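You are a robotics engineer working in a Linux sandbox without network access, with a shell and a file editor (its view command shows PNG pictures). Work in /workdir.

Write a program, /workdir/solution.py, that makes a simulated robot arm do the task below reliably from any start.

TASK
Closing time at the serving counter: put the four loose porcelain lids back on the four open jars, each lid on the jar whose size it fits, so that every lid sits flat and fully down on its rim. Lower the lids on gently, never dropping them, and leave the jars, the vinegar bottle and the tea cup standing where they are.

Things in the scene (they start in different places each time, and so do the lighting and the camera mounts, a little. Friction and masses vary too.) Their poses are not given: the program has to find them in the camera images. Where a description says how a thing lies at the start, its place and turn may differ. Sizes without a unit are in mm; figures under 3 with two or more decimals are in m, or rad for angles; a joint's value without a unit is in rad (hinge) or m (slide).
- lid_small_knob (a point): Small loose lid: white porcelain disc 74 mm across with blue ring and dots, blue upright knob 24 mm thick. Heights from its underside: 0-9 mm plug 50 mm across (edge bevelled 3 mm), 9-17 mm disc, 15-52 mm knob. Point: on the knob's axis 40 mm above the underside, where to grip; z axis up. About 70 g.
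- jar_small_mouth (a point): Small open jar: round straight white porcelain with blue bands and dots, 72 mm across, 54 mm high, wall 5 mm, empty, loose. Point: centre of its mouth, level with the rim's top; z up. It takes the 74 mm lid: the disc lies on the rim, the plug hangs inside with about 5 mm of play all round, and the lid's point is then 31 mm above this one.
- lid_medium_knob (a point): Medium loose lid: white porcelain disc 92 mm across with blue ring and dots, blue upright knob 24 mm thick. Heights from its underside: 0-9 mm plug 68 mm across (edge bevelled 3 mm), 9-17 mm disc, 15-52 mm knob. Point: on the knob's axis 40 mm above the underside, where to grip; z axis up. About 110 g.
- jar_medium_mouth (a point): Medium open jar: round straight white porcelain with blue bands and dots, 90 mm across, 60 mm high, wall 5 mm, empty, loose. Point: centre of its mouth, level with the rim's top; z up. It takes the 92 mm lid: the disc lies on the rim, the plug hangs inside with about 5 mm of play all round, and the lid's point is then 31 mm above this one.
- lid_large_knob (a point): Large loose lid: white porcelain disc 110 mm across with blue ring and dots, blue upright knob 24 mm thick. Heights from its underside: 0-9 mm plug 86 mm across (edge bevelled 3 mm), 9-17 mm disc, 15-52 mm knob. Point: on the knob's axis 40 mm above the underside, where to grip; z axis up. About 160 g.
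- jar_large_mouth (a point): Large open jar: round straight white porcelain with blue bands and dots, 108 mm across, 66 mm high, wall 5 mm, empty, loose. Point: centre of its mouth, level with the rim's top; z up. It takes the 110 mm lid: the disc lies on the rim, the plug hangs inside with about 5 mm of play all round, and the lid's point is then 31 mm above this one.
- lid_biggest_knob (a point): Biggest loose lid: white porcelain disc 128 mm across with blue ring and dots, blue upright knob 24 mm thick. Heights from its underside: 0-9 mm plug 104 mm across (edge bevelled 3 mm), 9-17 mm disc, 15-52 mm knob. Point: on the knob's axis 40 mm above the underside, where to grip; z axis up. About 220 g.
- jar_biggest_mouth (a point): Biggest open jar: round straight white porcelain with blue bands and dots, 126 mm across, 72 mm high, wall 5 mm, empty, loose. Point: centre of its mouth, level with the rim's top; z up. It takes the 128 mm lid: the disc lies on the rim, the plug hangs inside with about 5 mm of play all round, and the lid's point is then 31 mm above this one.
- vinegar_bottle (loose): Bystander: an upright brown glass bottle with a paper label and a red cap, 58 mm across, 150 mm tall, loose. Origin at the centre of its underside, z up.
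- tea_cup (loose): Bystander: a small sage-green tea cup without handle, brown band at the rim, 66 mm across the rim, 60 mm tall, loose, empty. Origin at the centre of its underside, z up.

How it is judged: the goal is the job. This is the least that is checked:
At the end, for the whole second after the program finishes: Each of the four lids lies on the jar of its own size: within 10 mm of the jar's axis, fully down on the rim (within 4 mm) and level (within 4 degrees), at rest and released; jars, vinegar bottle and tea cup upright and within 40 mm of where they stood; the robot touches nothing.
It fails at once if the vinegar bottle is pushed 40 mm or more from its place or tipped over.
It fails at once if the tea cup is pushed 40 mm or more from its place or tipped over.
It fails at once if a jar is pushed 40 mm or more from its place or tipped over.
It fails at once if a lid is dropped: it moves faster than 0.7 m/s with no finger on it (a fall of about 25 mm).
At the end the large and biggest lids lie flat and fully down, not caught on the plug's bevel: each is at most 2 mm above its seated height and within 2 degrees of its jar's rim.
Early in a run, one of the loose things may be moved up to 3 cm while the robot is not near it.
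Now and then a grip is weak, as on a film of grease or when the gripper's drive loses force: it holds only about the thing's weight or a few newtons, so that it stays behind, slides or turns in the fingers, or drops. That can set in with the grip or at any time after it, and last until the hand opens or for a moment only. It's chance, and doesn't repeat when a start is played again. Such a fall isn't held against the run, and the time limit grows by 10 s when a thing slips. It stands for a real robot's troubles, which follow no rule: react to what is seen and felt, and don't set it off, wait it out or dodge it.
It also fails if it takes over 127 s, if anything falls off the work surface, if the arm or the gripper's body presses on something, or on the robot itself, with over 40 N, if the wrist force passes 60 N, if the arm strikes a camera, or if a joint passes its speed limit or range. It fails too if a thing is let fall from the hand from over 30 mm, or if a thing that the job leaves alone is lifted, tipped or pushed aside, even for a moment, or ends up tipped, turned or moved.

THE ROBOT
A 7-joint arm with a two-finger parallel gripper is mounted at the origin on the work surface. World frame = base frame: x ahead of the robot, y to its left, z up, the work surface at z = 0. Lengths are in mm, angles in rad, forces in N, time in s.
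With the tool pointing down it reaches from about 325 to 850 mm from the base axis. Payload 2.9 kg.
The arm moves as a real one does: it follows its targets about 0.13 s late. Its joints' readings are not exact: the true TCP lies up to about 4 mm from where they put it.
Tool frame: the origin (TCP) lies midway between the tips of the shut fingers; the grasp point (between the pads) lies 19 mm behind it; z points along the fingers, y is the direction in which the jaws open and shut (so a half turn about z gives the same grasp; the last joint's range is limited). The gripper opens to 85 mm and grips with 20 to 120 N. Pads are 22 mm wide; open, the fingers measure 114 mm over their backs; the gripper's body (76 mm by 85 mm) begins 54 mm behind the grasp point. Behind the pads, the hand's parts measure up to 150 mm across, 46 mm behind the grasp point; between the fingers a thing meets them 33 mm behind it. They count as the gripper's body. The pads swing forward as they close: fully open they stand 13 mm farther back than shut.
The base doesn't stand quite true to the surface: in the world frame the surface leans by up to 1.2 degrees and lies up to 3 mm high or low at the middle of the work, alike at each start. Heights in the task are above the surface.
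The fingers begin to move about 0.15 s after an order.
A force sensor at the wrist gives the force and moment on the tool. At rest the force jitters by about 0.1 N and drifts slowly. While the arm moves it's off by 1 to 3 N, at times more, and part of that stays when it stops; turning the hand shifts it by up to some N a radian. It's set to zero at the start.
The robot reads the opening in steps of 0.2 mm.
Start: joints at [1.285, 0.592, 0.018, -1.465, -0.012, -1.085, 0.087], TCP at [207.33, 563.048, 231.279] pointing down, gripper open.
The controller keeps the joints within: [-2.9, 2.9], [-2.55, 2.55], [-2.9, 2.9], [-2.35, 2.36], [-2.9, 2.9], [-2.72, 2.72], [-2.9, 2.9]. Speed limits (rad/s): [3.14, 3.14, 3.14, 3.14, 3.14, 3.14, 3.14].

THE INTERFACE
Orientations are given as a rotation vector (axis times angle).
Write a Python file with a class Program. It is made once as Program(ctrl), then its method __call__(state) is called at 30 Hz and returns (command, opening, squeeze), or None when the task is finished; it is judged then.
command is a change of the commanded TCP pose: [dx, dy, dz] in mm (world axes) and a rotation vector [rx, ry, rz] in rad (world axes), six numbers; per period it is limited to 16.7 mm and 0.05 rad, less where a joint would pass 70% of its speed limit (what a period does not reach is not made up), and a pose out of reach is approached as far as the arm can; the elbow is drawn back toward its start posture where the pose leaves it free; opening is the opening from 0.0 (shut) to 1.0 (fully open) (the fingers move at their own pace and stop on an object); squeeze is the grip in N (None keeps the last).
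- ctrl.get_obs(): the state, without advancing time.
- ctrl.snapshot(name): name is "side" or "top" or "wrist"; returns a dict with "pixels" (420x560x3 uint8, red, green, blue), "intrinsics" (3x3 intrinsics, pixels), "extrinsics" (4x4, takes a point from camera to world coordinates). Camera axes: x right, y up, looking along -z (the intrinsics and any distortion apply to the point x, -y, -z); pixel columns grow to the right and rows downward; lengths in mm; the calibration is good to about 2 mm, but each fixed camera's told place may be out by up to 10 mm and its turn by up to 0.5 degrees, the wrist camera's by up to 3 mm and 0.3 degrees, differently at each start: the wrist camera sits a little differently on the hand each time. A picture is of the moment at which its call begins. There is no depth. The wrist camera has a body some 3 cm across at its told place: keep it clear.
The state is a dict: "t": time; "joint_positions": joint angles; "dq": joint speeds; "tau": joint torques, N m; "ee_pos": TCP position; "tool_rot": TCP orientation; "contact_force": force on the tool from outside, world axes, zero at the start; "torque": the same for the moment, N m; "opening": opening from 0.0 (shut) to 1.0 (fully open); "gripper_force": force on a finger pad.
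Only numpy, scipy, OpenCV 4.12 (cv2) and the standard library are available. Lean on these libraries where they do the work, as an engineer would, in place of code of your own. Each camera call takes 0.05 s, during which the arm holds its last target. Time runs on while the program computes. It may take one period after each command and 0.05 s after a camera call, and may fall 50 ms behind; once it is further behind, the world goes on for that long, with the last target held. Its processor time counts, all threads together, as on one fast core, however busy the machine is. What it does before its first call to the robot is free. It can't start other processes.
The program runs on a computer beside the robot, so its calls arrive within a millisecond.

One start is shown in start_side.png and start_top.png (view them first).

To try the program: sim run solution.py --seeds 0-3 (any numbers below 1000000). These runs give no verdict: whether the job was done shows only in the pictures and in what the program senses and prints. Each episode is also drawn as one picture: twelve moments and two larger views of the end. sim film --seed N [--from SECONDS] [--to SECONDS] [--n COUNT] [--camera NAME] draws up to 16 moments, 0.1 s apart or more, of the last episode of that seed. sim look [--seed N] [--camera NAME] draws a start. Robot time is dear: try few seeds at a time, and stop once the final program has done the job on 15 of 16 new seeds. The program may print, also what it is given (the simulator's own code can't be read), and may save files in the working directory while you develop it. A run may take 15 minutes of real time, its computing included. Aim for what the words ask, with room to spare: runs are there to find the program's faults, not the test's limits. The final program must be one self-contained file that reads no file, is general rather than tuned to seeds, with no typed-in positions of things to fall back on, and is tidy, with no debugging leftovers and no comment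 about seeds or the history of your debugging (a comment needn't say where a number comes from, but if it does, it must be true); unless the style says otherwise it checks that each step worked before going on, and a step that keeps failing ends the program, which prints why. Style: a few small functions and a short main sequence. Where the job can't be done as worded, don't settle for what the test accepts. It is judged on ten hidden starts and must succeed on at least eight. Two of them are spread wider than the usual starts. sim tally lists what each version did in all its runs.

View /workdir/start_side.png

View /workdir/start_top.png

```bash
cd /workdir; ls -la; sim --help; sim run --help; sim look --help; nproc; python3 -c "import cv2,scipy;print(cv2.__version__,scipy.__version__)"
```

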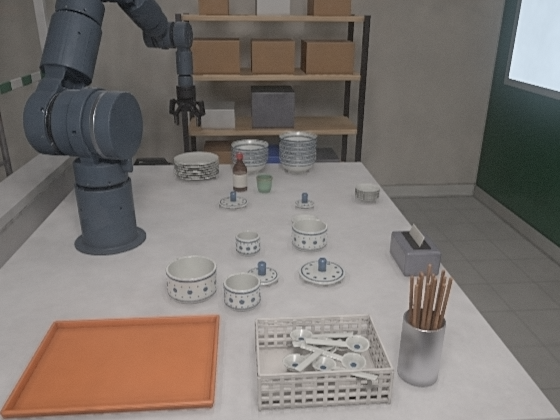

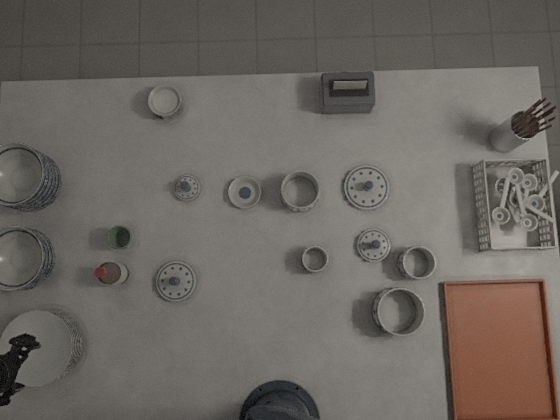

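```text
total 604
drwxr-xr-x  3 agent agent   4096 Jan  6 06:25 .
drwxr-xr-x 23 root  root    4096 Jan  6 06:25 ..
drwxr-xr-x  2 agent agent   4096 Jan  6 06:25 pics
-rw-r--r--  1 agent agent 299846 Jan  1  1970 start_side.png
-rw-r--r--  1 agent agent 299432 Jan  1  1970 start_top.png
usage: sim [-h] {run,look,film,tally} ...

positional arguments:
  {run,look,film,tally}

options:
  -h, --help            show this help message and exit
usage: sim run [-h] [--seeds SEEDS] [--film] program

positional arguments:
  program

options:
  -h, --help     show this help message and exit
  --seeds SEEDS
  --film
usage: sim look [-h] [--seed SEED] [--camera CAMERA]

options:
  -h, --help       show this help message and exit
  --seed SEED
  --camera CAMERA
4
4.12.0 1.16.1
```

```bash
cd /workdir; for s in 0 1 2 3 4 5; do sim look --seed $s --camera top; done; sim look --seed 0 --camera wrist; sim look --seed 0; ls pics; sim tally; sim film --help
```

```text
picture: /workdir/pics/look_1.png
picture: /workdir/pics/look_2.png
picture: /workdir/pics/look_3.png
picture: /workdir/pics/look_4.png
picture: /workdir/pics/look_5.png
picture: /workdir/pics/look_6.png
picture: /workdir/pics/look_7.png
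picture: /workdir/pics/look_8.png
look_1.png
look_2.png
look_3.png
look_4.png
look_5.png
look_6.png
look_7.png
look_8.png
no runs yet
usage: sim film [-h] [--seed SEED] [--from START] [--to STOP] [--n N]
                [--camera CAMERA]

options:
  -h, --help       show this help message and exit
  --seed SEED
  --from START
  --to STOP
  --n N
  --camera CAMERA
```

```bash
cd /workdir; python3 -c "
import cv2,numpy as np
im=[cv2.imread(f'pics/look_{i}.png') for i in range(1,9)]
print([i.shape for i in im])
cv2.imwrite('m.png',np.vstack([np.hstack(im[0:3]),np.hstack(im[3:6])]))
"
```

View /workdir/m.png

View /workdir/pics/look_7.png

```text
[(420, 560, 3), (420, 560, 3), (420, 560, 3), (420, 560, 3), (420, 560, 3), (420, 560, 3), (420, 560, 3), (420, 560, 3)]
```

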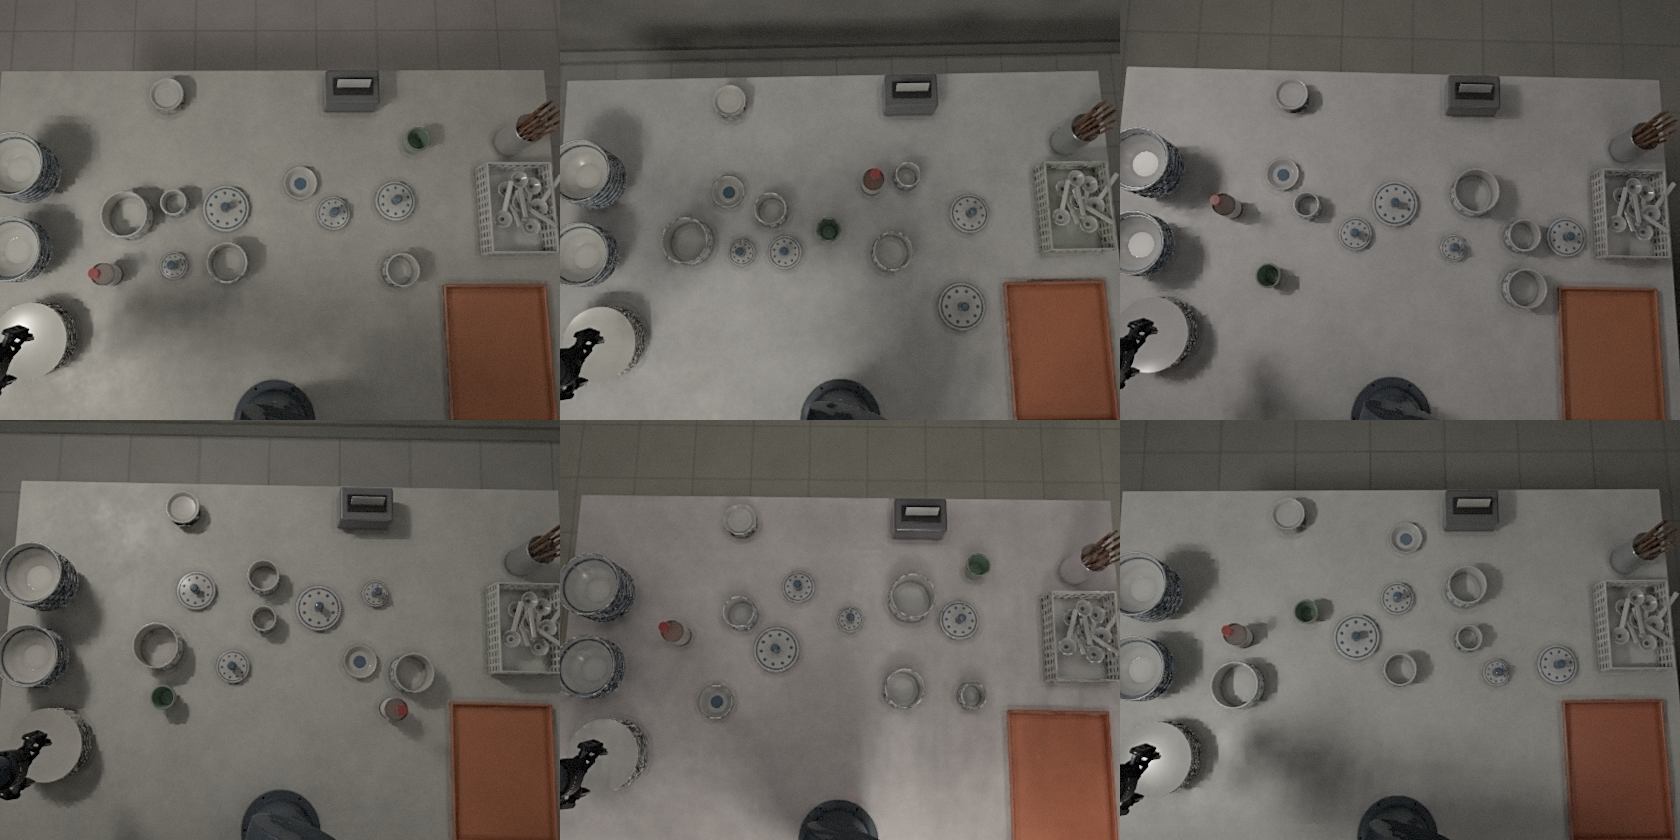

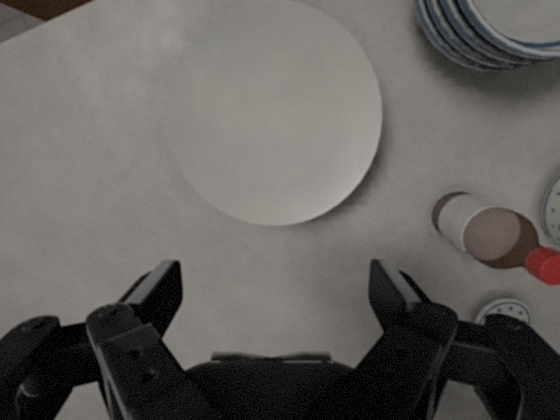

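```bash
cd /workdir; mkdir -p data; cat > probe0.py <<'E'
import numpy as np, pickle, os, time
np.set_printoptions(precision=3,suppress=True)
class Program:
    def __init__(s,c): s.c=c
    def __call__(s,st):
        d={n:s.c.snapshot(n) for n in ('top','side','wrist')}
        d['st']=st
        n=len(os.listdir('data'))
        print(st)
        for k in ('top','side','wrist'): print(k,{a:b for a,b in d[k].items() if a!='pixels'})
        pickle.dump(d,open(f'data/s{n}.pkl','wb'))
        return None
E
time sim run probe0.py --seeds 0; ls data
```

```text
seed 0: ran (1.45 s)
  peaks (forces smoothed over 0.04 s; joint_speed as a share of its limit): {'wrist_N': 0.63, 'joint_speed': 0.0}
  printed:
    {'t': 0.0, 'joint_positions': array([ 1.285,  0.602,  0.02 , -1.471, -0.01 , -1.085,  0.087]), 'dq': array([-0.011, -0.004, -0.01 ,  0.003, -0.002,  0.002,  0.001]), 'tau': array([ -0.399, -81.553,  -7.118,  22.539,  -1.767,  -0.13 ,   0.005]), 'ee_pos': array([204.703, 558.804, 222.818]), 'tool_rot': array([ 2.568,  1.793, -0.022]), 'contact_force': array([0., 0., 0.]), 'torque': array([-0.004, -0.003, -0.006]), 'gripper_force': 0.0, 'opening': 1.0008196721311475}
    top {'intrinsics': array([[478.294,   0.   , 275.801],
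           [  0.   , 478.294, 215.799],
           [  0.   ,   0.   ,   1.   ]]), 'extrinsics': array([[  -0.01 ,    0.989,   -0.144,  361.536],
           [  -1.   ,   -0.009,    0.01 ,    7.535],
           [   0.008,    0.144,    0.99 , 1332.956],
           [   0.   ,    0.   ,    0.   ,    1.   ]])}
    side {'intrinsics': array([[495.336,   0.   , 281.664],
           [  0.   , 495.336, 206.047],
           [  0.   ,   0.   ,   1.   ]]), 'extrinsics': array([[    0.997,     0.026,    -0.073,   430.452],
           [   -0.077,     0.37 ,    -0.926, -1447.511],
           [    0.003,     0.929,     0.371,   652.407],
           [    0.   ,     0.   ,     0.   ,     1.   ]])}
    wrist {'intrinsics': array([[309.863,   0.   , 282.703],
           [  0.   , 309.863, 207.679],
           [  0.   ,   0.   ,   1.   ]]), 'extrinsics': array([[  0.939,   0.33 ,   0.097, 232.293],
           [ -0.344,   0.902,   0.262, 621.876],
           [ -0.001,  -0.279,   0.96 , 362.627],
           [  0.   ,   0.   ,   0.   ,   1.   ]])}
1 run
s0.pkl

real	0m5.548s
user	0m0.048s
sys	0m0.025s
```

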